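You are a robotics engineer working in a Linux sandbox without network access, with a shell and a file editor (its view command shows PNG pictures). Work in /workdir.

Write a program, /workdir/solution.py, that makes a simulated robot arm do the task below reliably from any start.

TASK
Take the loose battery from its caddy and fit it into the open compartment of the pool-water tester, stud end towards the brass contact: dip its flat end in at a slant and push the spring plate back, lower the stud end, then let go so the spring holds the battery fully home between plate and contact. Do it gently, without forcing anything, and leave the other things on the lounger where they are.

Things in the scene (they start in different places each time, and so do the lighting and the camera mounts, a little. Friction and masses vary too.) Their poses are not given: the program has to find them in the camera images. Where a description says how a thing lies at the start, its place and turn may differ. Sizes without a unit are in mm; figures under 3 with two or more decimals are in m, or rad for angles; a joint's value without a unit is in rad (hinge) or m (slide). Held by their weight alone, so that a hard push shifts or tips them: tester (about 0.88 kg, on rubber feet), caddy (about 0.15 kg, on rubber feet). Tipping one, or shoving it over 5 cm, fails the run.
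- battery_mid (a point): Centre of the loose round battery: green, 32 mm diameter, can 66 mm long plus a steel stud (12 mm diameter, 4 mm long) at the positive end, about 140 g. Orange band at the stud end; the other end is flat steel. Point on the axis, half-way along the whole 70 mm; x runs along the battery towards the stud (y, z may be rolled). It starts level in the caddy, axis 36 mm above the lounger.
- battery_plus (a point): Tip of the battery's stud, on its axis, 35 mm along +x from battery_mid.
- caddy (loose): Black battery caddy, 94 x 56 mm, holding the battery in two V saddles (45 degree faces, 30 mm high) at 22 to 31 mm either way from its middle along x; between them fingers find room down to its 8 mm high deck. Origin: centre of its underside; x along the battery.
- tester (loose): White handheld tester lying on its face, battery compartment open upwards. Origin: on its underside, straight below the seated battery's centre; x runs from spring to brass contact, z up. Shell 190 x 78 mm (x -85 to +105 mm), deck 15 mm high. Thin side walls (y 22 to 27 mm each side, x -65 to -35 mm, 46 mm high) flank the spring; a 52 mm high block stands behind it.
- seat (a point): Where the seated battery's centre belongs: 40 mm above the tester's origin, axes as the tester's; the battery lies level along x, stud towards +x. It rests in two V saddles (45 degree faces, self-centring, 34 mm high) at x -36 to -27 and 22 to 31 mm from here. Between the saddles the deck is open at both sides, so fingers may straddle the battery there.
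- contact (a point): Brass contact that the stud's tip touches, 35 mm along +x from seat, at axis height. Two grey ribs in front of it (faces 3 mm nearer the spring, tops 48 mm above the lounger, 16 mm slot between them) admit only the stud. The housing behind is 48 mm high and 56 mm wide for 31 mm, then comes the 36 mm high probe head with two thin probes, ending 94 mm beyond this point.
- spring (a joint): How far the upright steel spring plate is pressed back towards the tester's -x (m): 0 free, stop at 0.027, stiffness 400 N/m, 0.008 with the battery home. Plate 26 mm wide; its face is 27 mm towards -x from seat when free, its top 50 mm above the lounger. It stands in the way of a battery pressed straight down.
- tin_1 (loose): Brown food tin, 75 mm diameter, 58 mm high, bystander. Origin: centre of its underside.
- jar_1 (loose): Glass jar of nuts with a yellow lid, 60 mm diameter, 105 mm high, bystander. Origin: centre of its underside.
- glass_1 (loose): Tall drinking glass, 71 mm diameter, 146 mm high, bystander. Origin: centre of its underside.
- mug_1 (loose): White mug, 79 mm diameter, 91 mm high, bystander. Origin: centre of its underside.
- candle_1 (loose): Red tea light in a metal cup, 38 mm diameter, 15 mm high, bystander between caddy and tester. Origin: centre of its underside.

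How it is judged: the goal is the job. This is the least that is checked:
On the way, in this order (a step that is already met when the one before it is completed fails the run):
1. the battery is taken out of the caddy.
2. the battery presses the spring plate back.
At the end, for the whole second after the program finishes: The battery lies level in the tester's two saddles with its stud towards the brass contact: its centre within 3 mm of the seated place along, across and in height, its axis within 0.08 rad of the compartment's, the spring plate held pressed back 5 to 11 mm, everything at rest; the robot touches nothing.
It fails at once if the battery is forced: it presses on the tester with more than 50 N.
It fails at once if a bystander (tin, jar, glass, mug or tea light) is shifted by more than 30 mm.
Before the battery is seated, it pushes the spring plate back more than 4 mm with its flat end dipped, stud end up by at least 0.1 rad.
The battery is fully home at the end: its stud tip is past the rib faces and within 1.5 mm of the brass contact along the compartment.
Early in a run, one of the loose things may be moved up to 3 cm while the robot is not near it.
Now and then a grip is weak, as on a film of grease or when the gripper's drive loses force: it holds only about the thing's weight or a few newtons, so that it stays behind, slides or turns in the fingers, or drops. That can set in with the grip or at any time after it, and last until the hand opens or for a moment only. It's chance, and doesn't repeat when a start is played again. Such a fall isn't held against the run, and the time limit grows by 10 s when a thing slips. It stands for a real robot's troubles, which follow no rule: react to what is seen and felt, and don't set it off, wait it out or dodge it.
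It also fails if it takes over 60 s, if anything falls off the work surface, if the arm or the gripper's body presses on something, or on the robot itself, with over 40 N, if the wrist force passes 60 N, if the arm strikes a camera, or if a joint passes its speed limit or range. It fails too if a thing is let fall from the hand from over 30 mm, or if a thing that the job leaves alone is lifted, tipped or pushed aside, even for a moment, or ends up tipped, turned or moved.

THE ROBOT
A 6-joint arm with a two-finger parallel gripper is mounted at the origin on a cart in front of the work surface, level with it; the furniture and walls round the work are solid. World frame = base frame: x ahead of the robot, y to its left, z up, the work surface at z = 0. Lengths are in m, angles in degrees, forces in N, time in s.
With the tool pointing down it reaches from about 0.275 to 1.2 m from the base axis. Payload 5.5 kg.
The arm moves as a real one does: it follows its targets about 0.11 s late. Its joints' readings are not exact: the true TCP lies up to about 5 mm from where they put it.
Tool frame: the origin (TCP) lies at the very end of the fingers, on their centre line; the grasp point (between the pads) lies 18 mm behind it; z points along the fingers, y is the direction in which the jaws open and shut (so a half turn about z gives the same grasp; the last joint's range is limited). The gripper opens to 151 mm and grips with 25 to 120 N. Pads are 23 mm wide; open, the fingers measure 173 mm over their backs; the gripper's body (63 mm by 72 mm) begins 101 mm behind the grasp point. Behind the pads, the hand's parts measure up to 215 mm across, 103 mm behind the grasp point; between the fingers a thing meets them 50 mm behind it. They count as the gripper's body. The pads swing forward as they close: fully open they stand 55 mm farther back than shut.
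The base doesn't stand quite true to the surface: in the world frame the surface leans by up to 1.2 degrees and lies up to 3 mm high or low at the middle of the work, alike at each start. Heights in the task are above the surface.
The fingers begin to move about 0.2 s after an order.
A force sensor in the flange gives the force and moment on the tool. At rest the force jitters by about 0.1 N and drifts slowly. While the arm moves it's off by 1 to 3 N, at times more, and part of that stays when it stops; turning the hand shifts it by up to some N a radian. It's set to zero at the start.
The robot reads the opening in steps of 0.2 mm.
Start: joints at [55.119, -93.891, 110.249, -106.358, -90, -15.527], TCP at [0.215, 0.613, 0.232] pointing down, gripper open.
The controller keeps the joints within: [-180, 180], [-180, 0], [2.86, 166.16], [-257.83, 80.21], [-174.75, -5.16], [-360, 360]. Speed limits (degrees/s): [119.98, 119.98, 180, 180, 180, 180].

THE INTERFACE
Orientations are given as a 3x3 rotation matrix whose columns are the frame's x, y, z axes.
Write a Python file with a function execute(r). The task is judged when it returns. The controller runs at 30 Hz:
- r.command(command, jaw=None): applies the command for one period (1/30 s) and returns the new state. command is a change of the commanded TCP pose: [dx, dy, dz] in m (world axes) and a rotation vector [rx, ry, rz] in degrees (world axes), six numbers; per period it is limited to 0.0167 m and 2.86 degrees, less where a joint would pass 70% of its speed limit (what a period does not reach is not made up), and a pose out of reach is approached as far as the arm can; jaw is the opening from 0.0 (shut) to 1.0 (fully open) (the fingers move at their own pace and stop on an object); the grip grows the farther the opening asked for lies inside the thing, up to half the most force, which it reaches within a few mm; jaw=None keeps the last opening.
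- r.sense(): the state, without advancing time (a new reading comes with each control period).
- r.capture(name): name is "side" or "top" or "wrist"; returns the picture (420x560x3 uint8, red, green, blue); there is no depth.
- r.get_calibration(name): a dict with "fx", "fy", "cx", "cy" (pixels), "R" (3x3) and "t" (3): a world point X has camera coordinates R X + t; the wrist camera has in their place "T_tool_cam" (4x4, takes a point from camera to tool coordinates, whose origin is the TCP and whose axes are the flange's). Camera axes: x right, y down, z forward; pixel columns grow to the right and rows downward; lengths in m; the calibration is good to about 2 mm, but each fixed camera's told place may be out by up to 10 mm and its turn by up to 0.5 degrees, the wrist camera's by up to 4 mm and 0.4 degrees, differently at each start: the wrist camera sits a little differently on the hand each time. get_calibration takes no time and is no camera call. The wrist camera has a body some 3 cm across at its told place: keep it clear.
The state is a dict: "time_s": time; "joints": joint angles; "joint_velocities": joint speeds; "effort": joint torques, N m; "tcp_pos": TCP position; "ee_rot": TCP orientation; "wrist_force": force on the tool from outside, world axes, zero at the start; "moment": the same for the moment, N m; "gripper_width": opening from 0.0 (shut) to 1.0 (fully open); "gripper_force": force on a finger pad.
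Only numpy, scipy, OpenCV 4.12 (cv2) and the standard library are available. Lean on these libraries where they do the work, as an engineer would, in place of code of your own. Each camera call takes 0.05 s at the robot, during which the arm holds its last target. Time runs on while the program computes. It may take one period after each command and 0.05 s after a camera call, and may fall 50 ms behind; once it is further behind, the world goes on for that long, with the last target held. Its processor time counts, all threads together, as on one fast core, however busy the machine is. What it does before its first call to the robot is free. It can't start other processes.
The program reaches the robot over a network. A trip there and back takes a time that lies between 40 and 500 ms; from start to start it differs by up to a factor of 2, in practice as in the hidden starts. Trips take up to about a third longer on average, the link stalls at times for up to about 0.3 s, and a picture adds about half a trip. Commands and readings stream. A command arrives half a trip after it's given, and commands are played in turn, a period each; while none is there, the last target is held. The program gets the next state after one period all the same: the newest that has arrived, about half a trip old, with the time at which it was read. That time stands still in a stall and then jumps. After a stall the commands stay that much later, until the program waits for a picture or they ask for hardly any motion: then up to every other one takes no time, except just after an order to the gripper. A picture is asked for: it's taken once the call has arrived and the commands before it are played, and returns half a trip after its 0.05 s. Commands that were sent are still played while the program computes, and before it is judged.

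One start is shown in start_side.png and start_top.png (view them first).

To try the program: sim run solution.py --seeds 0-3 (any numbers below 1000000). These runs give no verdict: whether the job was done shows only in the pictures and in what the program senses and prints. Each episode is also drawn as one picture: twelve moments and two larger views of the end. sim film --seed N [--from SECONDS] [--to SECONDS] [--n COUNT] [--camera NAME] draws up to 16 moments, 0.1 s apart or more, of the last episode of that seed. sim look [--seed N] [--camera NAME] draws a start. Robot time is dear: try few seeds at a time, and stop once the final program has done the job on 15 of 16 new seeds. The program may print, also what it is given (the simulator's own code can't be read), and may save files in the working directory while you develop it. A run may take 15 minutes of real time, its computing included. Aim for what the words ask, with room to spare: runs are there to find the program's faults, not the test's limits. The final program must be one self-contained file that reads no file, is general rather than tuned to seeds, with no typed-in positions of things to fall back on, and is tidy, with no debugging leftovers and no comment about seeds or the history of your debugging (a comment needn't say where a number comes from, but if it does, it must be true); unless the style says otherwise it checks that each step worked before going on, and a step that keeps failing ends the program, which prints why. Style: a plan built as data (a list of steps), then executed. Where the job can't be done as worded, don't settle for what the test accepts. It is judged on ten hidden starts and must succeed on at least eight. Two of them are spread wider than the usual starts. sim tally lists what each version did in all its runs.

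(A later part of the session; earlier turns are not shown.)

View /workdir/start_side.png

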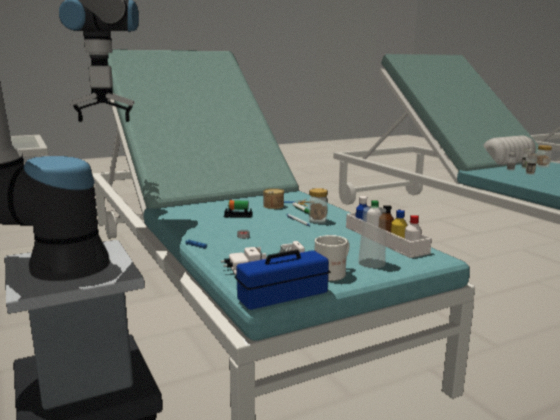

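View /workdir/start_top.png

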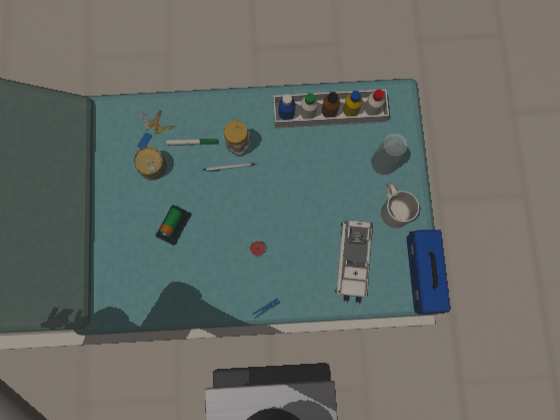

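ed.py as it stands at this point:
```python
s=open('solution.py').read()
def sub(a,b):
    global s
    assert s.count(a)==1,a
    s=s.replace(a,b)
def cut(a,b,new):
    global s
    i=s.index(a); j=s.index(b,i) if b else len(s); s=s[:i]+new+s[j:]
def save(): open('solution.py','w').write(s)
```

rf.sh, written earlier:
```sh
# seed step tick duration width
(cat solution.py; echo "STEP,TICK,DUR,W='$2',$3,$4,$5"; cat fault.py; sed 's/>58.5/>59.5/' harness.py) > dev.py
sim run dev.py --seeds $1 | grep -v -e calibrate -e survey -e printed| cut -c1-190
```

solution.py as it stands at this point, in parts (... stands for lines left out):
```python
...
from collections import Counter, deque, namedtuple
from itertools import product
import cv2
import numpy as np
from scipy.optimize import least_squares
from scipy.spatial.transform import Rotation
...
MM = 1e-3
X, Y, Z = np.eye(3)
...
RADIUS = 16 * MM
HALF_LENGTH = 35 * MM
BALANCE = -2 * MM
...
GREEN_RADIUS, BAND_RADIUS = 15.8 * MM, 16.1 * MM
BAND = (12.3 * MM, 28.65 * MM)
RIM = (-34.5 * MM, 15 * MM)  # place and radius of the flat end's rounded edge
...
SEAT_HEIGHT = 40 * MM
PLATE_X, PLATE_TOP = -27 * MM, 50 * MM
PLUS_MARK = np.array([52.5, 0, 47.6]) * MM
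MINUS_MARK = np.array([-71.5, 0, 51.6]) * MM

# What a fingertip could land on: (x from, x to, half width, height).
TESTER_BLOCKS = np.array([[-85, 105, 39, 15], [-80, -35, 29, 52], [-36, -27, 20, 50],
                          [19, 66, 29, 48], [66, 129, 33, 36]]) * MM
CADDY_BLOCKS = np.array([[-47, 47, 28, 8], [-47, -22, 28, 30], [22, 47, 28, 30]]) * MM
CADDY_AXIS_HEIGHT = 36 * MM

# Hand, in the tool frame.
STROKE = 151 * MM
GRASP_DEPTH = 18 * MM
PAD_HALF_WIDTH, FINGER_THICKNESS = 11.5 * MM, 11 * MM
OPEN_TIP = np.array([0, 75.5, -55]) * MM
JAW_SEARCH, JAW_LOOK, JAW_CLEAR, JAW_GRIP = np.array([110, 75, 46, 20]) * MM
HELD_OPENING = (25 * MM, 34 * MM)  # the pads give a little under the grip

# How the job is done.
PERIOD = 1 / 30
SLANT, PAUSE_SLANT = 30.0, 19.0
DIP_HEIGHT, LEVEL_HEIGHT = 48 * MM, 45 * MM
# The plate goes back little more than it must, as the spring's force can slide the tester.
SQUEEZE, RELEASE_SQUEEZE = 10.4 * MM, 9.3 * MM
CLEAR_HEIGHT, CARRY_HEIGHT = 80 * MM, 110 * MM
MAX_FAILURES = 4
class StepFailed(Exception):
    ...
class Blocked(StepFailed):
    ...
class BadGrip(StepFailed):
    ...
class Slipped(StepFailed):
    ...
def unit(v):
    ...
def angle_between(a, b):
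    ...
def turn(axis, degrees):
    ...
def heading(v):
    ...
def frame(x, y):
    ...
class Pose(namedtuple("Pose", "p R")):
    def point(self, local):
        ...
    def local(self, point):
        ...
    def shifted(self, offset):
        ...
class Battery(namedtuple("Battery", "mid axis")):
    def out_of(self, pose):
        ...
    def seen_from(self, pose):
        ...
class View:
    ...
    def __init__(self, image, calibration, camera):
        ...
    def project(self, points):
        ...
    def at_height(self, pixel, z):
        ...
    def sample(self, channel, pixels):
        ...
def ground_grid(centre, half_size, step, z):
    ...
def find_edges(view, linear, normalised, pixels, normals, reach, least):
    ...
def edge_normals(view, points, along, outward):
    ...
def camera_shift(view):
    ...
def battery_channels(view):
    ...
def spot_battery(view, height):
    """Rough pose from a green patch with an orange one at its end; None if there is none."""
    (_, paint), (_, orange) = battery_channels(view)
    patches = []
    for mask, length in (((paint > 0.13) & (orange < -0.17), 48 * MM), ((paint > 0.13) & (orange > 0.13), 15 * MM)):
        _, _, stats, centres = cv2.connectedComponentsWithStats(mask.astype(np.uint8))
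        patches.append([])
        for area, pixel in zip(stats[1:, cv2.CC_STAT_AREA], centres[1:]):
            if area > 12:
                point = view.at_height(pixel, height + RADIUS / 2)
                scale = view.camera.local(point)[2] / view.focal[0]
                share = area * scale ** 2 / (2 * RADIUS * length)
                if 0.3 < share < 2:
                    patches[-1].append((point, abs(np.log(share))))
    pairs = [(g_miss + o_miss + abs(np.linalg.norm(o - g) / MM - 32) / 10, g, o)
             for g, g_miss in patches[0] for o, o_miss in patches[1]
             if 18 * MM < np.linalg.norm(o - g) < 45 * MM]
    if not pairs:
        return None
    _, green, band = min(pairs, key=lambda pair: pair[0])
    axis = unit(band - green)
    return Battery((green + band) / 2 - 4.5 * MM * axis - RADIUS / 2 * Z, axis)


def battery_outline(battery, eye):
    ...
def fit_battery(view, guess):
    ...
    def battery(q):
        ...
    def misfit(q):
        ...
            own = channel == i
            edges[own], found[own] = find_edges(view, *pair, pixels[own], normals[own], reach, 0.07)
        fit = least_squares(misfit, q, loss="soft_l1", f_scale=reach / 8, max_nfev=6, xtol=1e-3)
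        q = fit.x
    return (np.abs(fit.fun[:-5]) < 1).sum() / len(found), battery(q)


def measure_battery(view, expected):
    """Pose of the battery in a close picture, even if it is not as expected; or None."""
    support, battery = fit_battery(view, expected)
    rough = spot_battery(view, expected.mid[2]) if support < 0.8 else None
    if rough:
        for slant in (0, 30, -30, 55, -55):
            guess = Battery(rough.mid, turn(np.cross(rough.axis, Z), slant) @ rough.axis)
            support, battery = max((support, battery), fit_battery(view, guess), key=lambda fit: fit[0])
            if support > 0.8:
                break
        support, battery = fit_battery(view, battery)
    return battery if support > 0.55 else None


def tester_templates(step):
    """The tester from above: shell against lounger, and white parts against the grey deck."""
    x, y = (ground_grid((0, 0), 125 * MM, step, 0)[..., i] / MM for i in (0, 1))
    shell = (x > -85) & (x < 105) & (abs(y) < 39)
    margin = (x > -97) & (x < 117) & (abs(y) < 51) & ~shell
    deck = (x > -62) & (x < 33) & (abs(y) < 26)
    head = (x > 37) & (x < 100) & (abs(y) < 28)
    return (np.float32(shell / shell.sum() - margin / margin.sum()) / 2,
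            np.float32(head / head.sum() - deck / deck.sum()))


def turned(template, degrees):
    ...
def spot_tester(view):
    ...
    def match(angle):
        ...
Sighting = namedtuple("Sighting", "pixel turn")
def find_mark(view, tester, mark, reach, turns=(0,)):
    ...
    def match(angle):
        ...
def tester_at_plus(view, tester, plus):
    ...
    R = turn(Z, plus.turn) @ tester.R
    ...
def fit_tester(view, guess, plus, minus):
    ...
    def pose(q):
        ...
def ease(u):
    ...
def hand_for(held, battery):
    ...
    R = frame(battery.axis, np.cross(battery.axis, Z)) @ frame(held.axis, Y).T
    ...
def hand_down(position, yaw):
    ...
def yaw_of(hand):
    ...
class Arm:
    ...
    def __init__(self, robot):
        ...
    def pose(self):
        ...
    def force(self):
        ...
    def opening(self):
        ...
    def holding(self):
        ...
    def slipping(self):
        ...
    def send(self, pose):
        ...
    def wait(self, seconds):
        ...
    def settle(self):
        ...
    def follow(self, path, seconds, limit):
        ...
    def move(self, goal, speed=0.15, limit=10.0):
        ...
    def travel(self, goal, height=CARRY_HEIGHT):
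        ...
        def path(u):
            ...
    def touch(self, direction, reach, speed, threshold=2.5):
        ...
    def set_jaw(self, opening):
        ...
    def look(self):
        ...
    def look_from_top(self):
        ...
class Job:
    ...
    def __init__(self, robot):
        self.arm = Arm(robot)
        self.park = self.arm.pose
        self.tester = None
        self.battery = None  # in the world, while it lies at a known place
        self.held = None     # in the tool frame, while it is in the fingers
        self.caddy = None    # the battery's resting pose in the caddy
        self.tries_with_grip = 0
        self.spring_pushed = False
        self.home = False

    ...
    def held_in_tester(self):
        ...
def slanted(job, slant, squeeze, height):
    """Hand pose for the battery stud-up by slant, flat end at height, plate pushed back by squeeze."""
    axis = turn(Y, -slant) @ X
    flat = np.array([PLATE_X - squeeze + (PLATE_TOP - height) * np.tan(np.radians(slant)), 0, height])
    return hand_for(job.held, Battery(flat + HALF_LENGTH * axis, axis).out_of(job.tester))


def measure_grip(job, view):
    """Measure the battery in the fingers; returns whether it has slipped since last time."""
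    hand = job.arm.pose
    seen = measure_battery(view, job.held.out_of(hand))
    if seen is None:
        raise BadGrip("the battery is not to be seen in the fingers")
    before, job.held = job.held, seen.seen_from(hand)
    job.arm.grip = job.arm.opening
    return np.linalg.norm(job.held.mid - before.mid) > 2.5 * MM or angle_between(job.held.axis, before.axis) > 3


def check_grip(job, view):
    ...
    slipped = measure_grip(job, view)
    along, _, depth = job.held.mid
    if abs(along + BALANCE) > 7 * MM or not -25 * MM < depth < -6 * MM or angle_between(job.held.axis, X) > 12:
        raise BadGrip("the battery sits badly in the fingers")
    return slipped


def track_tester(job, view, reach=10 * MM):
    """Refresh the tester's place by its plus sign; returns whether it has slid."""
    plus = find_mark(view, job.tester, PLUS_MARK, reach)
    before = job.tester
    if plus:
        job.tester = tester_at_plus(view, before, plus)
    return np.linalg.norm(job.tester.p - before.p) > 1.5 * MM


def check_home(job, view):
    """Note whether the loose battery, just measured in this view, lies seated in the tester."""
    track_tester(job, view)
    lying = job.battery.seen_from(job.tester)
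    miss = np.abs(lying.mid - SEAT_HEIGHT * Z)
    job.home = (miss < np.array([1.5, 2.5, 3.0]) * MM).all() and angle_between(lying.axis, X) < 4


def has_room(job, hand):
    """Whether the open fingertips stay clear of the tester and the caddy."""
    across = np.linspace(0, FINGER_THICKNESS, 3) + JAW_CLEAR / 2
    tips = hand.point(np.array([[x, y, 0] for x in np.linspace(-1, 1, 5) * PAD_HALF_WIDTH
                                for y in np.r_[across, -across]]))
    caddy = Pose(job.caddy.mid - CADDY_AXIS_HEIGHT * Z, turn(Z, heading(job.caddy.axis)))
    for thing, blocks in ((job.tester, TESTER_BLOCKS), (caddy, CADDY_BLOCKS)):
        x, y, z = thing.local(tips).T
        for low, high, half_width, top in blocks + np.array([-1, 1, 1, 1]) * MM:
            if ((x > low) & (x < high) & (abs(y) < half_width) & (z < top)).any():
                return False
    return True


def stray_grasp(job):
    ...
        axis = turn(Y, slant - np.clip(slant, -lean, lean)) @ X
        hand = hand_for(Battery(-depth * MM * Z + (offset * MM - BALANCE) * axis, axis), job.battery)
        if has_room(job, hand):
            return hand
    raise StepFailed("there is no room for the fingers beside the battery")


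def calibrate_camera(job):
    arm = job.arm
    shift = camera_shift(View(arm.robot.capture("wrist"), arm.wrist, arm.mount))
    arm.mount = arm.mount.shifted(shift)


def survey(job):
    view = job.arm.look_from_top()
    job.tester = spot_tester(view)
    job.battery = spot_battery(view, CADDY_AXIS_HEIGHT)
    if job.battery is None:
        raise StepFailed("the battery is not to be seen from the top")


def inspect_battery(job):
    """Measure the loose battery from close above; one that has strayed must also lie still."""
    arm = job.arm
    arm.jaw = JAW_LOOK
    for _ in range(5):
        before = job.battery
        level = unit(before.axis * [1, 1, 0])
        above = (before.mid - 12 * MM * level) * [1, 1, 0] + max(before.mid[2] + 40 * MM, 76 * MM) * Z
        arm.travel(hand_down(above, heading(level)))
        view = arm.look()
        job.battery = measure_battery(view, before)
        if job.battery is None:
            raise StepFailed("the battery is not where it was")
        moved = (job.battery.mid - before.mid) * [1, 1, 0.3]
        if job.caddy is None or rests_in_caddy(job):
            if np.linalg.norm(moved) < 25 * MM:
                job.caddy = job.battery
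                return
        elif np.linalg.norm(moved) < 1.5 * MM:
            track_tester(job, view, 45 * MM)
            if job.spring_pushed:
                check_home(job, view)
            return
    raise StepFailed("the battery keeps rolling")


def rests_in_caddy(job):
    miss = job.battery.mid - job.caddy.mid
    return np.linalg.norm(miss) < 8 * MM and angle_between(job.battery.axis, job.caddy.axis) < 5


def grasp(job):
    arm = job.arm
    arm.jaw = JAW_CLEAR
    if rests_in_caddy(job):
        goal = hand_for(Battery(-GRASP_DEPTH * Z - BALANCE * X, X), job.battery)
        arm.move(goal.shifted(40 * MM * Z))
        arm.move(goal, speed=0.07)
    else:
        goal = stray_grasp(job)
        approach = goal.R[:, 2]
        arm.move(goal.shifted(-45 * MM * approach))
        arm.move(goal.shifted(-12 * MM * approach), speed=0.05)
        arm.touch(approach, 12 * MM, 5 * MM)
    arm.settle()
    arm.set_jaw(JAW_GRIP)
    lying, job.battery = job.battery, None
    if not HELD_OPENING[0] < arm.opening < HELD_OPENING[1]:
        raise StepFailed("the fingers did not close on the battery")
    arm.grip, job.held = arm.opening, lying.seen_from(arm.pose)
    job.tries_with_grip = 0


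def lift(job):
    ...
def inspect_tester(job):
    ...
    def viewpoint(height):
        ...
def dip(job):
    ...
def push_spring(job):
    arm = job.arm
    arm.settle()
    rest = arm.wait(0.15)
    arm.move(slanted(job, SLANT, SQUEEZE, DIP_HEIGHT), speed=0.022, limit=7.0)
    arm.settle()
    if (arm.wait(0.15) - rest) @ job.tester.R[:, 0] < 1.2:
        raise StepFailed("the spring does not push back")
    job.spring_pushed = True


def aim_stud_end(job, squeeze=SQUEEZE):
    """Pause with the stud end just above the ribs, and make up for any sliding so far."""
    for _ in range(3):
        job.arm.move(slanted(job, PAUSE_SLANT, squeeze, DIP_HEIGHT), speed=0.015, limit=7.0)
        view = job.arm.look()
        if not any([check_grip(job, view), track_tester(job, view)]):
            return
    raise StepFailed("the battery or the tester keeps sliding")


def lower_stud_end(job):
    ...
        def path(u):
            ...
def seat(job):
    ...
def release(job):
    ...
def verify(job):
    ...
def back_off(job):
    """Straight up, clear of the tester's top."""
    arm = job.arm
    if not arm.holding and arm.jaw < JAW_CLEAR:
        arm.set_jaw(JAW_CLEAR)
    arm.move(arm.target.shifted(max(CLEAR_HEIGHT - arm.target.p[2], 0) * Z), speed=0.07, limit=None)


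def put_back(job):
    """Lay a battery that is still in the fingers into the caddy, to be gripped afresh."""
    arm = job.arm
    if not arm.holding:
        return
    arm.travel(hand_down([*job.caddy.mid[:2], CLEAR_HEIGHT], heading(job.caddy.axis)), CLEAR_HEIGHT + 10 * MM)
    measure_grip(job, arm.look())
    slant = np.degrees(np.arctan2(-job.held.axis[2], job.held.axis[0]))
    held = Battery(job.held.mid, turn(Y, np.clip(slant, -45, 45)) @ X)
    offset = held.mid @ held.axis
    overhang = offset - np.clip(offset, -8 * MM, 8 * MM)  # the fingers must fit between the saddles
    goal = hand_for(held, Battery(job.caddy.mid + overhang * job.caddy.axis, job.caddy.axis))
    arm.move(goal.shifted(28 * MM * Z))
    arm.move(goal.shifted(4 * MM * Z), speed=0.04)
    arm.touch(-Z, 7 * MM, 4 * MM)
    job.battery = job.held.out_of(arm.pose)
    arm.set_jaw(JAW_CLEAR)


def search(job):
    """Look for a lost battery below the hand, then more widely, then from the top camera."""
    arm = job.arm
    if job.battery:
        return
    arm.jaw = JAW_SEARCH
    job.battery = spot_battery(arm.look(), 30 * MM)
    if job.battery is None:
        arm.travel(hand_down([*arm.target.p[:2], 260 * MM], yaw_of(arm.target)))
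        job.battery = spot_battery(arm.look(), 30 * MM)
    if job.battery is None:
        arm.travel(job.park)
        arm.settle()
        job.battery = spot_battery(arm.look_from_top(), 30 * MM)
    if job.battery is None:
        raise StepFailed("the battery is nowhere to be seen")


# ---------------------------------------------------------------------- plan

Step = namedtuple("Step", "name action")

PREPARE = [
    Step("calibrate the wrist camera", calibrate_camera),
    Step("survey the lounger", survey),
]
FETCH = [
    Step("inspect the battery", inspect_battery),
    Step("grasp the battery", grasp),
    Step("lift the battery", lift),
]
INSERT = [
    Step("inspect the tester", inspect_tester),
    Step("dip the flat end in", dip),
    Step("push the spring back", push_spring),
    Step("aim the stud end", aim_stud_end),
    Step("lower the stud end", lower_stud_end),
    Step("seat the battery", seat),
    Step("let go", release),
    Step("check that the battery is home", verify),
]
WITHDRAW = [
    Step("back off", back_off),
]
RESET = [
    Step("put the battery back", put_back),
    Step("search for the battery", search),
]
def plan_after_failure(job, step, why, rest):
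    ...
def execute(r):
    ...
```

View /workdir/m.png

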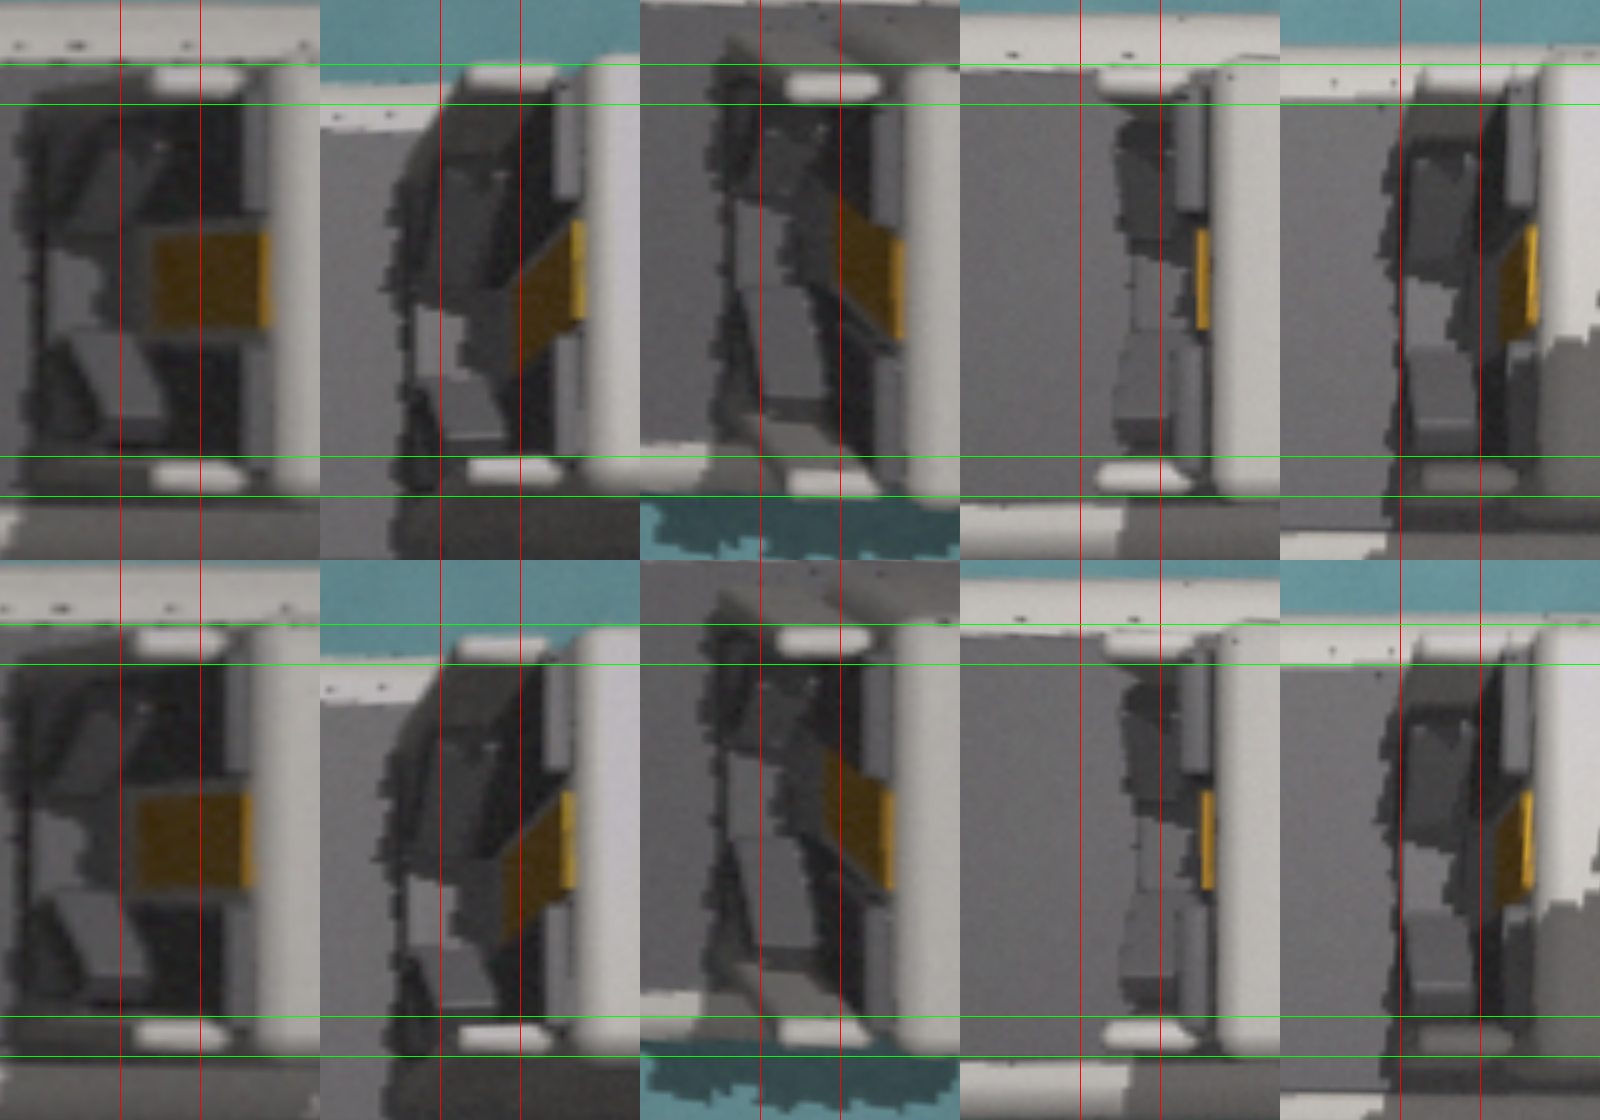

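```bash
cd /workdir; python3 - <<'E'
from ed import *
sub("[19, 66, 29, 48], [66","[22, 32, 27, 46], [32, 66, 29, 48], [66")
sub("if 0.3 < share < 2:","if 0.22 < share < 2:"); sub("if 18 * MM < np.linalg.norm(o - g)","if 12 * MM < np.linalg.norm(o - g)")
cut("def measure_battery","def tester_templates",'''def measure_battery(view, expected):
    """Pose of the battery in a close picture, even if it is not as expected; or None."""
    support, battery = fit_battery(view, expected)
    for slant, rise in ((0, 0), (35, 15), (-35, 15), (0, 30), (55, 15), (0, -15)):
        rough = support < 0.8 and spot_battery(view, expected.mid[2] + rise * MM)
        if rough:
            guess = Battery(rough.mid, turn(np.cross(rough.axis, Z), slant) @ rough.axis)
            support, battery = max((support, battery), fit_battery(view, guess), key=lambda fit: fit[0])
    if np.linalg.norm(battery.mid - expected.mid) > 6 * MM:
        support, battery = fit_battery(view, battery)
    return battery if support > 0.6 else None


''')
cut("def measure_grip","def track_tester",'''def in_fingers(offset, depth, slant):
    """A held battery: its middle offset towards the stud, its axis depth behind the fingertips."""
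    return Battery(turn(Y, slant) @ [offset, 0, -depth], turn(Y, slant) @ X)


def can_be_fitted(held):
    """Whether the fingers, holding the battery so, will fit between the tester's saddles."""
    along, _, depth = held.mid
    return -5 * MM < along < 11 * MM and -24 * MM < depth < -5 * MM and angle_between(held.axis, X) < 14


def measure_grip(job, view):
    """Measure the battery in the fingers; returns how far either end has slipped since last time."""
    arm = job.arm
    seen = measure_battery(view, job.held.out_of(arm.pose))
    arm.grip = arm.opening
    if seen is None:
        raise BadGrip("the battery cannot be made out in the fingers")
    before, job.held = job.held, seen.seen_from(arm.pose)
    shift, swing = job.held.mid - before.mid, HALF_LENGTH * (job.held.axis - before.axis)
    return max(np.linalg.norm(shift + swing), np.linalg.norm(shift - swing))


def check_grip(job, view):
    """As measure_grip, but fails unless the battery is held well enough to be fitted."""
    slip = measure_grip(job, view)
    if not can_be_fitted(job.held):
        raise BadGrip("the battery sits badly in the fingers")
    if job.arm.state["gripper_force"] < WEAK_GRIP:
        raise BadGrip("the grip has gone weak")
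    return slip


''')
sub("# How the job","WEAK_GRIP = 15.0\n\n# How the job"); sub("grip\n\nWEAK_GRIP","grip\nWEAK_GRIP")
cut("def has_room","def calibrate_camera",'''def has_room(job, hand, opening):
    """Whether the fingers stay clear of tester and caddy, from this opening up to JAW_CLEAR."""
    across = np.linspace(opening / 2, JAW_CLEAR / 2 + FINGER_THICKNESS, 4)
    fingers = hand.point(np.array(list(product(np.linspace(-1, 1, 7) * PAD_HALF_WIDTH, np.r_[across, -across],
                                               np.array([0, -8, -16]) * MM))))
    for thing, blocks in ((job.tester, TESTER_BLOCKS), (job.caddy, CADDY_BLOCKS)):
        x, y, z = thing.local(fingers).T[..., None]
        low, high, half_width, top = (blocks + np.array([-1, 1, 1, 1]) * MM).T
        if ((x > low) & (x < high) & (abs(y) < half_width) & (z < top)).any():
            return False
    return True


def rests_in_caddy(job):
    lying = job.battery.seen_from(job.caddy)
    miss = np.abs(lying.mid - CADDY_AXIS_HEIGHT * Z)
    return (miss < np.array([10, 4, 5]) * MM).all() and angle_between(lying.axis, X) < 5


def grasp_poses(job):
    """Hand poses for gripping the loose battery, the deepest and most central first."""
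    slant = np.degrees(np.arcsin(job.battery.axis[2]))
    depths = (12, 9, 6.5, 4) if job.battery.mid[2] < 29 * MM else (18, 12, 9, 6.5, 4)
    options = []
    for offset, depth, skew in product((0, 3, -3, 7, -6, 10, 14, -10), depths, (0, 11, -11, 22, -22)):
        if abs(slant - skew) < 37:
            held = in_fingers(offset * MM - BALANCE, depth * MM, skew)
            cost = 100 * (not can_be_fitted(held)) + abs(offset) - 0.8 * depth + 0.3 * abs(skew)
            options.append((cost, held))
    if not options:
        raise StepFailed("the battery stands on end")
    return (hand_for(held, job.battery) for _, held in sorted(options, key=lambda option: option[0]))


''')
cut("def inspect_battery","    arm.settle()\n    arm.set_jaw(JAW_GRIP)",'''def inspect_battery(job):
    """Measure the loose battery from close above; one that has strayed must also lie still."""
    arm = job.arm
    arm.jaw = JAW_LOOK
    for _ in range(5):
        before = job.battery
        hand = next(grasp_poses(job))
        arm.travel(hand.shifted(-62 * MM * hand.R[:, 2]))
        view = arm.look()
        job.battery = measure_battery(view, before)
        if job.battery is None:
            raise StepFailed("the battery is not where it was")
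        moved = np.linalg.norm((job.battery.mid - before.mid) * [1, 1, 0.3])
        if job.caddy is None:
            if moved < 25 * MM:
                job.caddy = Pose(job.battery.mid - CADDY_AXIS_HEIGHT * Z, turn(Z, heading(job.battery.axis)))
                return
        elif rests_in_caddy(job):
            return
        elif moved < 2 * MM:
            track_tester(job, view, 45 * MM)
            if job.spring_pushed:
                check_home(job, view)
            return
    raise StepFailed("the battery keeps rolling")


def grasp(job):
    arm = job.arm
    goal = next((hand for hand in grasp_poses(job) if has_room(job, hand, 2 * RADIUS)), None)
    if goal is None:
        raise StepFailed("there is no room for the fingers beside the battery")
    approach = goal.R[:, 2]
    arm.jaw = JAW_CLEAR
    arm.move(goal.shifted(-42 * MM * approach))
    if rests_in_caddy(job):
        arm.move(goal, speed=0.07)
    else:
        arm.move(goal.shifted(-10 * MM * approach), speed=0.05)
        arm.touch(approach, 10 * MM, 5 * MM)
''')
sub("GRASP_DEPTH = 18 * MM\n","")
sub("        self.caddy = None    # the battery's resting pose in the caddy\n","")
sub("        self.tester = None\n","        self.tester = None\n        self.caddy = None\n")
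sub('''        if not any([check_grip(job, view), track_tester(job, view)]):
            return
''','''        slip, slide = check_grip(job, view), track_tester(job, view)
        if slip > 6 * MM:
            raise BadGrip("the spring pushes the battery through the fingers")
        if slip < 3 * MM and slide < 1.5 * MM:
            return
''')
sub("returns whether it has slid","returns how far it has slid"); sub("before.p) > 1.5 * MM","before.p)")
cut("def put_back","# ---------------------------------------------------------------------- plan",'''def put_back(job):
    """Lay a battery that is still in the fingers into the caddy, to be gripped afresh."""
    arm = job.arm
    if not arm.holding:
        return
    axis = job.caddy.R[:, 0]
    arm.travel(hand_down([*job.caddy.p[:2], CLEAR_HEIGHT + 10 * MM], heading(axis)), CLEAR_HEIGHT + 10 * MM)
    try:
        measure_grip(job, arm.look())
        doubt = 3 * MM
    except BadGrip:  # its outline is lost when it has turned end-on to the camera
        job.held, doubt = in_fingers(10 * MM, 5 * MM, 65), 10 * MM
    slant = np.degrees(np.arctan2(-job.held.axis[2], job.held.axis[0]))
    left_over = slant - np.clip(slant, -35, 35)
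    lying = turn(job.caddy.R[:, 1], -left_over) @ axis
    height = CADDY_AXIS_HEIGHT + HALF_LENGTH * abs(lying[2]) / 2
    goals = [hand_for(job.held, Battery(job.caddy.point(np.array([overhang * MM, 0, height])), lying))
             for overhang in (0, 3, -3, 6, -6, 9, 14, -12)]
    goal = next((hand for hand in goals if has_room(job, hand, HELD_OPENING[0])), goals[0])
    arm.move(goal.shifted((doubt + 25 * MM) * Z))
    arm.move(goal.shifted(doubt * Z), speed=0.04)
    arm.touch(-Z, 2 * doubt, 4 * MM)
    arm.set_jaw(JAW_CLEAR)
    arm.move(arm.target.shifted(45 * MM * Z), speed=0.12)


def search(job):
    """Look for the loose battery below the hand, then more widely, then from the top camera."""
    arm = job.arm
    arm.jaw = JAW_SEARCH
    view = arm.look()
    rough = spot_battery(view, 30 * MM)
    job.battery = rough and (measure_battery(view, rough) or rough)
    if job.battery is None:
        arm.travel(hand_down([*arm.target.p[:2], 260 * MM], yaw_of(arm.target)))
        job.battery = spot_battery(arm.look(), 30 * MM)
    if job.battery is None:
        arm.travel(job.park)
        arm.settle()
        job.battery = spot_battery(arm.look_from_top(), 30 * MM)
    if job.battery is None:
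        raise StepFailed("the battery is nowhere to be seen")


''')
sub("    lying, job.battery = job.battery, None\n","")
sub("arm.opening, lying.seen_from","arm.opening, job.battery.seen_from")
sub("while it lies at a known place","as last seen lying loose")
save()
E
bash rf.sh 6 push_spring 35 12 36; bash rf.sh 2 lower_stud_end 10 3 33; bash rf.sh 4 dip 20 12 36
```

```text
seed 6: ran (50.33 s, 0.45 s of it while the program computed)
  peaks (forces smoothed over 0.04 s; joint_speed as a share of its limit): {'wrist_N': 16.95, 'joint_speed': 0.45}
    /workdir/dev.py:244: RuntimeWarning: invalid value encountered in sqrt
      normal = graze * up + sign * np.sqrt(1 - graze ** 2) * side
      4.5 inspect_battery  inT [ -34.9 -274.4   35.6] [-36.1  -0.6] F [5.7 1.8 0.4] T [504. -84.   0.] 176.0
      6.7 grasp            held [  2.2  -0.2 -17.6] [ 0. -0.] w 29.2 g 60 inT [ -34.6 -274.4   35.2] [-36.1  -0.6] F [8.8 1.4 8.7] T [504. -84.   0.] 176.0
      8.0 lift             held [  2.3  -0.  -17.3] [0.  0.4] w 29.0 g 61 inT [ -34.7 -274.6   64.8] [-36.1  -1. ] F [ 5.5  1.3 -1.1] T [504. -84.   0.] 176.0
     11.8 inspect_tester   held [  2.4  -0.  -17.4] [-0.   0.4] w 29.0 g 61 inT [-23.5  -0.8  99.1] [ 0.7 28.6] F [7.2 4.7 2.3] T [529.9 -86.6   0.9] 175.1
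     13.7 dip              held [  2.4  -0.  -17.4] [-0.   0.4] w 29.0 g 61 inT [ 8.5 -0.  65.5] [-0.  28.6] F [7.3 4.7 1.8] T [529.9 -86.6   0.9] 175.1
     15.7 push_spring      held [  2.4  -0.  -17.4] [-0.   0.4] w 36.1 g 0 inT [-5.9 -0.  65.5] [-0.  28.6] F [7.7 4.3 3.1] T [529.9 -86.6   0.9] 175.1
    15.7 s: could not push the spring back: the spring does not push back
     16.4 back_off         held [  2.4  -0.  -17.4] [-0.   0.4] w 29.0 g 61 inT [-5.9 -0.  95.4] [-0.  28.6] F [6.5 4.4 1. ] T [529.9 -86.6   0.9] 175.1
     18.0 inspect_tester   held [  2.4  -0.  -17.4] [-0.   0.4] w 29.0 g 61 inT [-52.5   0.3 122. ] [-0.  28.6] F [7.6 4.5 1.7] T [529.9 -86.6   0.9] 175.1
    18.0 s: could not inspect the tester: the battery cannot be made out in the fingers
     18.2 back_off         held [  2.4  -0.  -17.4] [-0.   0.4] w 29.0 g 61 inT [-52.5   0.3 122. ] [-0.  28.6] F [7.6 4.5 1.7] T [529.9 -86.6   0.9] 175.1
     24.9 put_back         inT [  -4.8 -275.4   34.7] [-35.4  -0.6] F [ 3.4  2.7 -2.8] T [529.9 -86.6   0.9] 175.1
     25.6 search           inT [  -6.9 -274.2   36. ] [-35.6  -1.3] F [ 4.   2.3 -2.3] T [529.9 -86.6   0.9] 175.1
     27.4 inspect_battery  inT [  -6.6 -273.8   34.6] [-35.5  -0.6] F [5.5 1.5 0.3] T [529.9 -86.6   0.9] 175.1
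     29.6 grasp            held [  2.2  -0.2 -17.6] [ 0. -0.] w 29.2 g 60 inT [  -6.4 -273.8   34.3] [-35.5  -0.6] F [8.9 1.6 8.8] T [529.9 -86.6   0.9] 175.1
     30.8 lift             held [  2.5   0.  -17.6] [-0.1  0.3] w 29.0 g 61 inT [  -6.3 -274.1   64.2] [-35.4  -0.9] F [ 5.7  1.3 -1.1] T [529.9 -86.6   0.9] 175.1
     34.5 inspect_tester   held [  2.6   0.  -17.8] [-0.1  0.2] w 29.0 g 61 inT [-24.    0.3 100.1] [ 0.  28.6] F [6.8 4.4 1.9] T [529.7 -86.6   0.9] 175.1
     36.4 dip              held [  2.6   0.  -17.8] [-0.1  0.2] w 29.0 g 61 inT [ 8.5  0.  65.5] [ 0.  28.6] F [7.  4.7 1.5] T [529.7 -86.6   0.9] 175.1
     38.4 push_spring      held [  2.6   0.  -17.8] [-0.1  0.2] w 29.0 g 61 inT [-5.9  0.  65.5] [ 0.  28.6] F [11.3  5.4  3.7] T [529.7 -86.6   0.9] 175.1
     40.5 aim_stud_end     held [  2.7   0.  -17.8] [-0.1  0.4] w 29.0 g 61 inT [-3.8  0.4 59.4] [-0.  18.5] F [11.6  5.1  3.4] T [529.5 -86.2   0.9] 175.1
     44.3 lower_stud_end   held [  2.5   0.  -17.7] [-0.1  0.5] w 29.0 g 61 inT [-0.6  0.1 44.8] [-0.  -0.1] F [ 9.3  4.1 -0.9] T [531.  -86.2   0.9] 175.1
     46.8 seat             held [  2.5   0.  -17.7] [-0.1  0.5] w 29.0 g 62 inT [-0.1 -0.  39.8] [0. 0.] F [13.5  4.1 11.1] T [531.  -86.2   0.9] 175.1
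     47.9 release          inT [-0.1  0.1 39.6] [-0.  0.] F [ 6.8  4.5 -0.7] T [531.  -86.2   0.9] 175.1
     48.9 verify           inT [-0.1  0.1 39.5] [-0.1 -0.5] F [ 7.2  4.3 -0.2] T [531.  -86.6   0.9] 175.1
    The battery is home.
    d/r_c64b.pkl
seed 6 drawn, picture: /workdir/pics/film_46_6.png
1 run
seed 2: ran (60.97 s, 0.31 s of it while the program computed)
  peaks (forces smoothed over 0.04 s; joint_speed as a share of its limit): {'wrist_N': 17.3, 'joint_speed': 0.59}
      3.9 inspect_battery  inT [ 104.9 -293.    34.2] [-57.1  -0.7] F [-0.   0.2  0.5] T [546. -90.   0.] 164.0
      6.2 grasp            held [  1.9  -0.2 -17.6] [0. 0.] w 29.2 g 59 inT [ 105.1 -292.9   33.8] [-57.1  -0.7] F [ 4.4  2.  10.4] T [546. -90.   0.] 164.0
      7.3 lift             held [  2.4  -0.  -18.6] [ 0.  -0.4] w 30.1 g 38 inT [ 104.9 -293.4   64.8] [-57.1  -0.3] F [ 0.1  0.4 -1.6] T [546. -90.   0.] 164.0
     11.5 inspect_tester   held [  2.6  -0.  -18.9] [ 0.1 -0.5] w 30.1 g 38 inT [-23.   -0.8  99.5] [ 0.6 28.8] F [ 1.5 -2.  -1.1] T [555.8 -86.4   1.1] 163.3
     13.4 dip              held [  2.6  -0.  -18.9] [ 0.1 -0.5] w 30.1 g 38 inT [ 8.5  0.  65.5] [ 0.  28.6] F [ 1.3 -2.  -1.7] T [555.8 -86.4   1.1] 163.3
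     15.1 push_spring      held [  2.6  -0.  -18.9] [ 0.1 -0.5] w 30.1 g 37 inT [-5.9  0.  65.5] [ 0.  28.6] F [ 4.9 -2.5  0.2] T [555.8 -86.4   1.1] 163.3
     16.2 aim_stud_end     held [  2.6  -0.  -18.9] [ 0.1 -0.5] w 28.5 g 66 inT [-4.6 -0.  62.8] [ 0.  24.5] F [ 4.1 -2.1  0.2] T [555.8 -86.4   1.1] 163.3
    16.2 s: could not aim the stud end: the battery slips
     17.0 back_off         held [  2.6  -0.  -18.9] [ 0.1 -0.5] w 28.5 g 66 inT [-4.6 -0.  97.1] [ 0.  24.5] F [ 0.9 -2.6 -1.5] T [555.8 -86.4   1.1] 163.3
     19.7 inspect_tester   held [  7.3  -0.  -14.7] [0.1 1.3] w 28.5 g 66 inT [-25.3   0.4 100.9] [ 0.  28.9] F [ 1.5 -2.3 -1.5] T [555.8 -86.3   0.7] 163.4
     21.8 dip              held [  7.3  -0.  -14.7] [0.1 1.3] w 28.5 g 66 inT [ 8.5  0.  65.5] [-0.  28.7] F [ 1.5 -2.2 -1.5] T [555.8 -86.3   0.7] 163.4
     23.4 push_spring      held [  7.3  -0.  -14.7] [0.1 1.3] w 28.5 g 66 inT [-5.9  0.  65.5] [-0.  28.7] F [ 5.6 -2.   0.3] T [555.8 -86.3   0.7] 163.4
     25.4 aim_stud_end     held [  7.3  -0.  -14.9] [0.1 1.5] w 28.5 g 66 inT [-3.8  0.2 59.6] [-0.1 18.5] F [ 5.2 -1.8  1. ] T [555.7 -86.1   0.7] 163.4
     26.4 lower_stud_end   inT [ 116.1 -285.4   33.4] [-57.1  -0.7] F [ 0.6 -2.3 -0.8] T [555.7 -86.1   0.7] 163.4
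    26.4 s: could not lower the stud end: the battery has left the fingers
     27.8 back_off         inT [ 116.1 -285.4   33.4] [-57.1  -0.7] F [ 1.3 -1.4 -0.5] T [555.7 -86.1   0.7] 163.4
     27.8 put_back         inT [ 116.1 -285.4   33.4] [-57.1  -0.7] F [ 1.3 -1.4 -0.5] T [555.7 -86.1   0.7] 163.4
     28.5 search           inT [14.6  0.1 48.9] [ 0.2 39.2] F [ 1.4 -2.4 -0. ] T [555.7 -86.1   0.7] 163.4
     29.6 inspect_battery  inT [14.8  0.  47.9] [ 0.1 39.3] F [ 1.8 -2.1 -0.4] T [555.7 -86.1   0.7] 163.4
     34.5 grasp            held [ 8.2  0.1 -5.3] [ -0. -11.] w 27.4 g 62 inT [15.1 -0.1 47.6] [ 0.1 39.3] F [ 0.4 -2.   5. ] T [555.7 -86.1   0.7] 163.4
     35.5 lift             held [ 7.5 -0.  -3.3] [  0.  -10.5] w 27.4 g 61 inT [15.7  0.1 75.6] [ 0.1 38.9] F [ 1.3 -2.2 -2.2] T [555.7 -86.1   0.7] 163.4
    35.5 s: could not lift the battery: the battery sits badly in the fingers
     35.8 back_off         held [ 7.5 -0.  -3.3] [  0.  -10.5] w 26.3 g 66 inT [15.7  0.1 86.1] [ 0.1 38.9] F [ 0.9 -2.4 -2.1] T [555.7 -86.1   0.7] 163.4
     42.5 put_back         inT [14.8  0.  47.9] [ 0.1 39.3] F [ 0.3  0.6 -0.4] T [555.7 -86.1   0.7] 163.4
     43.1 search           inT [ 115.5 -285.8   33.5] [-57.2  -0.7] F [0.2 0.3 0.1] T [555.7 -86.1   0.7] 163.4
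     44.2 inspect_battery  inT [ 115.5 -285.8   33.5] [-57.2  -0.6] F [ 0.   0.2 -0.2] T [555.7 -86.1   0.7] 163.4
     46.3 grasp            held [  1.9  -0.2 -17.6] [0. 0.] w 29.2 g 59 inT [ 115.7 -285.7   33.2] [-57.2  -0.6] F [ 4.1  1.9 10.1] T [555.7 -86.1   0.7] 163.4
     47.4 lift             held [  2.4  -0.  -18.3] [ 0.  -0.3] w 29.2 g 61 inT [ 115.5 -286.2   63.9] [-57.2  -0.3] F [ 0.1  0.3 -1.9] T [555.7 -86.1   0.7] 163.4
     51.4 inspect_tester   held [  2.5  -0.  -18.6] [ 0.1 -0.4] w 29.2 g 61 inT [-23.3   0.1  99.8] [ 0.1 28.5] F [ 1.5 -2.6 -1.7] T [555.9 -86.4   1.2] 163.3
     53.4 dip              held [  2.5  -0.  -18.6] [ 0.1 -0.4] w 29.2 g 61 inT [ 8.5  0.  65.5] [-0.  28.6] F [ 1.4 -2.6 -1.7] T [555.9 -86.4   1.2] 163.3
     55.0 push_spring      held [  2.5  -0.  -18.6] [ 0.1 -0.4] w 29.2 g 61 inT [-5.9 -0.  65.5] [-0.  28.6] F [ 5.5 -2.3  0.1] T [555.9 -86.4   1.2] 163.3
     57.0 aim_stud_end     held [  2.7  -0.1 -18.9] [ 0.1 -0.3] w 29.2 g 61 inT [-3.7  0.2 59.7] [ 0.  18.6] F [ 5.2 -1.9  1.2] T [555.8 -86.2   1.2] 163.3
     59.5 lower_stud_end   held [  2.7  -0.1 -18.9] [ 0.1 -0.3] w 29.2 g 61 inT [-1.9  0.  46.6] [-0.  2.] F [ 5.9 -2.2  0. ] T [555.8 -86.2   1.2] 163.3
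    HARNESS STOP
    d/r_4108.pkl
seed 2 drawn, picture: /workdir/pics/film_47_2.png
1 run
seed 4: ran (39.61 s, 0.3 s of it while the program computed)
  peaks (forces smoothed over 0.04 s; joint_speed as a share of its limit): {'wrist_N': 12.05, 'joint_speed': 0.5}
      4.5 inspect_battery  inT [  41.4 -125.4   33.4] [-48.6  -1.7] F [-2.4  0.7  0.2] T [498. -54.   0.] 162.0
      6.7 grasp            held [  2.1  -0.2 -17.7] [ 0. -0.] w 29.4 g 59 inT [  41.7 -125.4   33.1] [-48.6  -1.7] F [ 2.3  1.3 10.9] T [498. -54.   0.] 162.0
      7.8 lift             held [  3.2  -0.  -19.4] [-0.  -0.9] w 29.2 g 60 inT [  42.1 -126.4   64.8] [-48.6  -0.8] F [-2.5  0.5 -2.2] T [498. -54.   0.] 162.0
     11.3 inspect_tester   held [  2.7  -0.  -18.7] [ 0.  -0.3] w 29.2 g 61 inT [-24.2   1.4  99.9] [-1.2 28.7] F [-7.  -0.8 -3.3] T [528.5 -69.2   0.2] 163.5
     12.3 dip              held [  2.7  -0.  -18.7] [ 0.  -0.3] w 35.6 g 0 inT [ 5.5  0.1 88.6] [-0.1 28.7] F [-7.2 -0.8 -2.1] T [528.5 -69.2   0.2] 163.5
    12.3 s: could not dip the flat end in: the battery slips
     12.6 back_off         held [  2.7  -0.  -18.7] [ 0.  -0.3] w 36.1 g 0 inT [ 5.5  0.1 97.4] [-0.1 28.7] F [-7.1 -1.1 -2.1] T [528.5 -69.2   0.2] 163.5
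     12.9 inspect_tester   inT [  71.8 -132.4   33.2] [-49.3  -1.7] F [-7.1 -0.8 -2.8] T [528.5 -69.2   0.2] 163.5
    12.9 s: could not inspect the tester: the battery has left the fingers
     13.6 back_off         inT [  71.8 -132.4   33.2] [-49.3  -1.7] F [-7.2 -1.1 -1.7] T [528.5 -69.2   0.2] 163.5
     13.6 put_back         inT [  71.8 -132.4   33.2] [-49.3  -1.7] F [-7.2 -1.1 -1.7] T [528.5 -69.2   0.2] 163.5
     14.0 search           inT [11.  -0.  44.3] [-1.  34.5] F [-7.2 -1.  -1.5] T [528.5 -69.2   0.2] 163.5
     15.1 inspect_battery  inT [12.7 -0.  42.8] [-1.  34.9] F [-7.  -0.5 -2.4] T [528.5 -69.2   0.2] 163.5
     20.1 grasp            held [ 7.8  0.1 -7.7] [ -0. -11.] w 28.3 g 61 inT [13.  -0.1 42.5] [-1.  34.9] F [-7.9 -0.9  3.2] T [528.5 -69.2   0.2] 163.5
     21.1 lift             held [ 6.8 -0.1 -9. ] [  0.1 -10.2] w 28.3 g 61 inT [11.6  0.1 73.2] [-1.1 34.3] F [-6.7 -0.8 -3.7] T [528.5 -69.2   0.2] 163.5
     23.7 inspect_tester   held [  7.5  -0.1 -10.2] [  0.  -10.8] w 28.3 g 61 inT [-21.2  -0.4  99. ] [-0.  28.8] F [-7.  -1.1 -2.8] T [528.8 -69.4   1.5] 163.4
     25.6 dip              held [  7.5  -0.1 -10.2] [  0.  -10.8] w 28.3 g 61 inT [ 8.5 -0.  65.5] [-0.  28.6] F [-6.9 -1.1 -3. ] T [528.8 -69.4   1.5] 163.4
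     27.3 push_spring      held [  7.5  -0.1 -10.2] [  0.  -10.8] w 28.3 g 61 inT [-5.9 -0.  65.5] [-0.  28.6] F [-3.5 -0.6 -0.7] T [528.8 -69.4   1.5] 163.4
     29.2 aim_stud_end     held [  7.6  -0.1 -10.5] [ -0.  -10.7] w 28.3 g 61 inT [-3.9  0.4 59.6] [ 0.  18.6] F [-3.1 -0.9  0.3] T [528.6 -68.9   1.5] 163.4
     33.5 lower_stud_end   held [  7.5  -0.1 -10.4] [ -0.1 -10.7] w 28.3 g 61 inT [-2.3  0.2 45. ] [ 0.1 -0.1] F [-2.2 -1.1 -0.8] T [528.4 -68.6   1.5] 163.4
     36.3 seat             held [  7.5  -0.1 -10.4] [ -0.1 -10.7] w 28.3 g 62 inT [-1.3 -0.  39.1] [ 0. -0.] F [-0.5  0.6  6.1] T [528.4 -68.6   1.5] 163.4
     37.5 release          inT [-1.2  0.1 38.7] [-0.  0.] F [-6.  -1.2  0.6] T [528.4 -68.6   1.5] 163.4
     38.2 verify           inT [-0.7  0.4 38.4] [-0.3 -1.1] F [-5.9 -0.8  0.3] T [528.5 -68.8   1.5] 163.4
    The battery is home.
    d/r_c015.pkl
seed 4 drawn, picture: /workdir/pics/film_48_4.png
1 run
```

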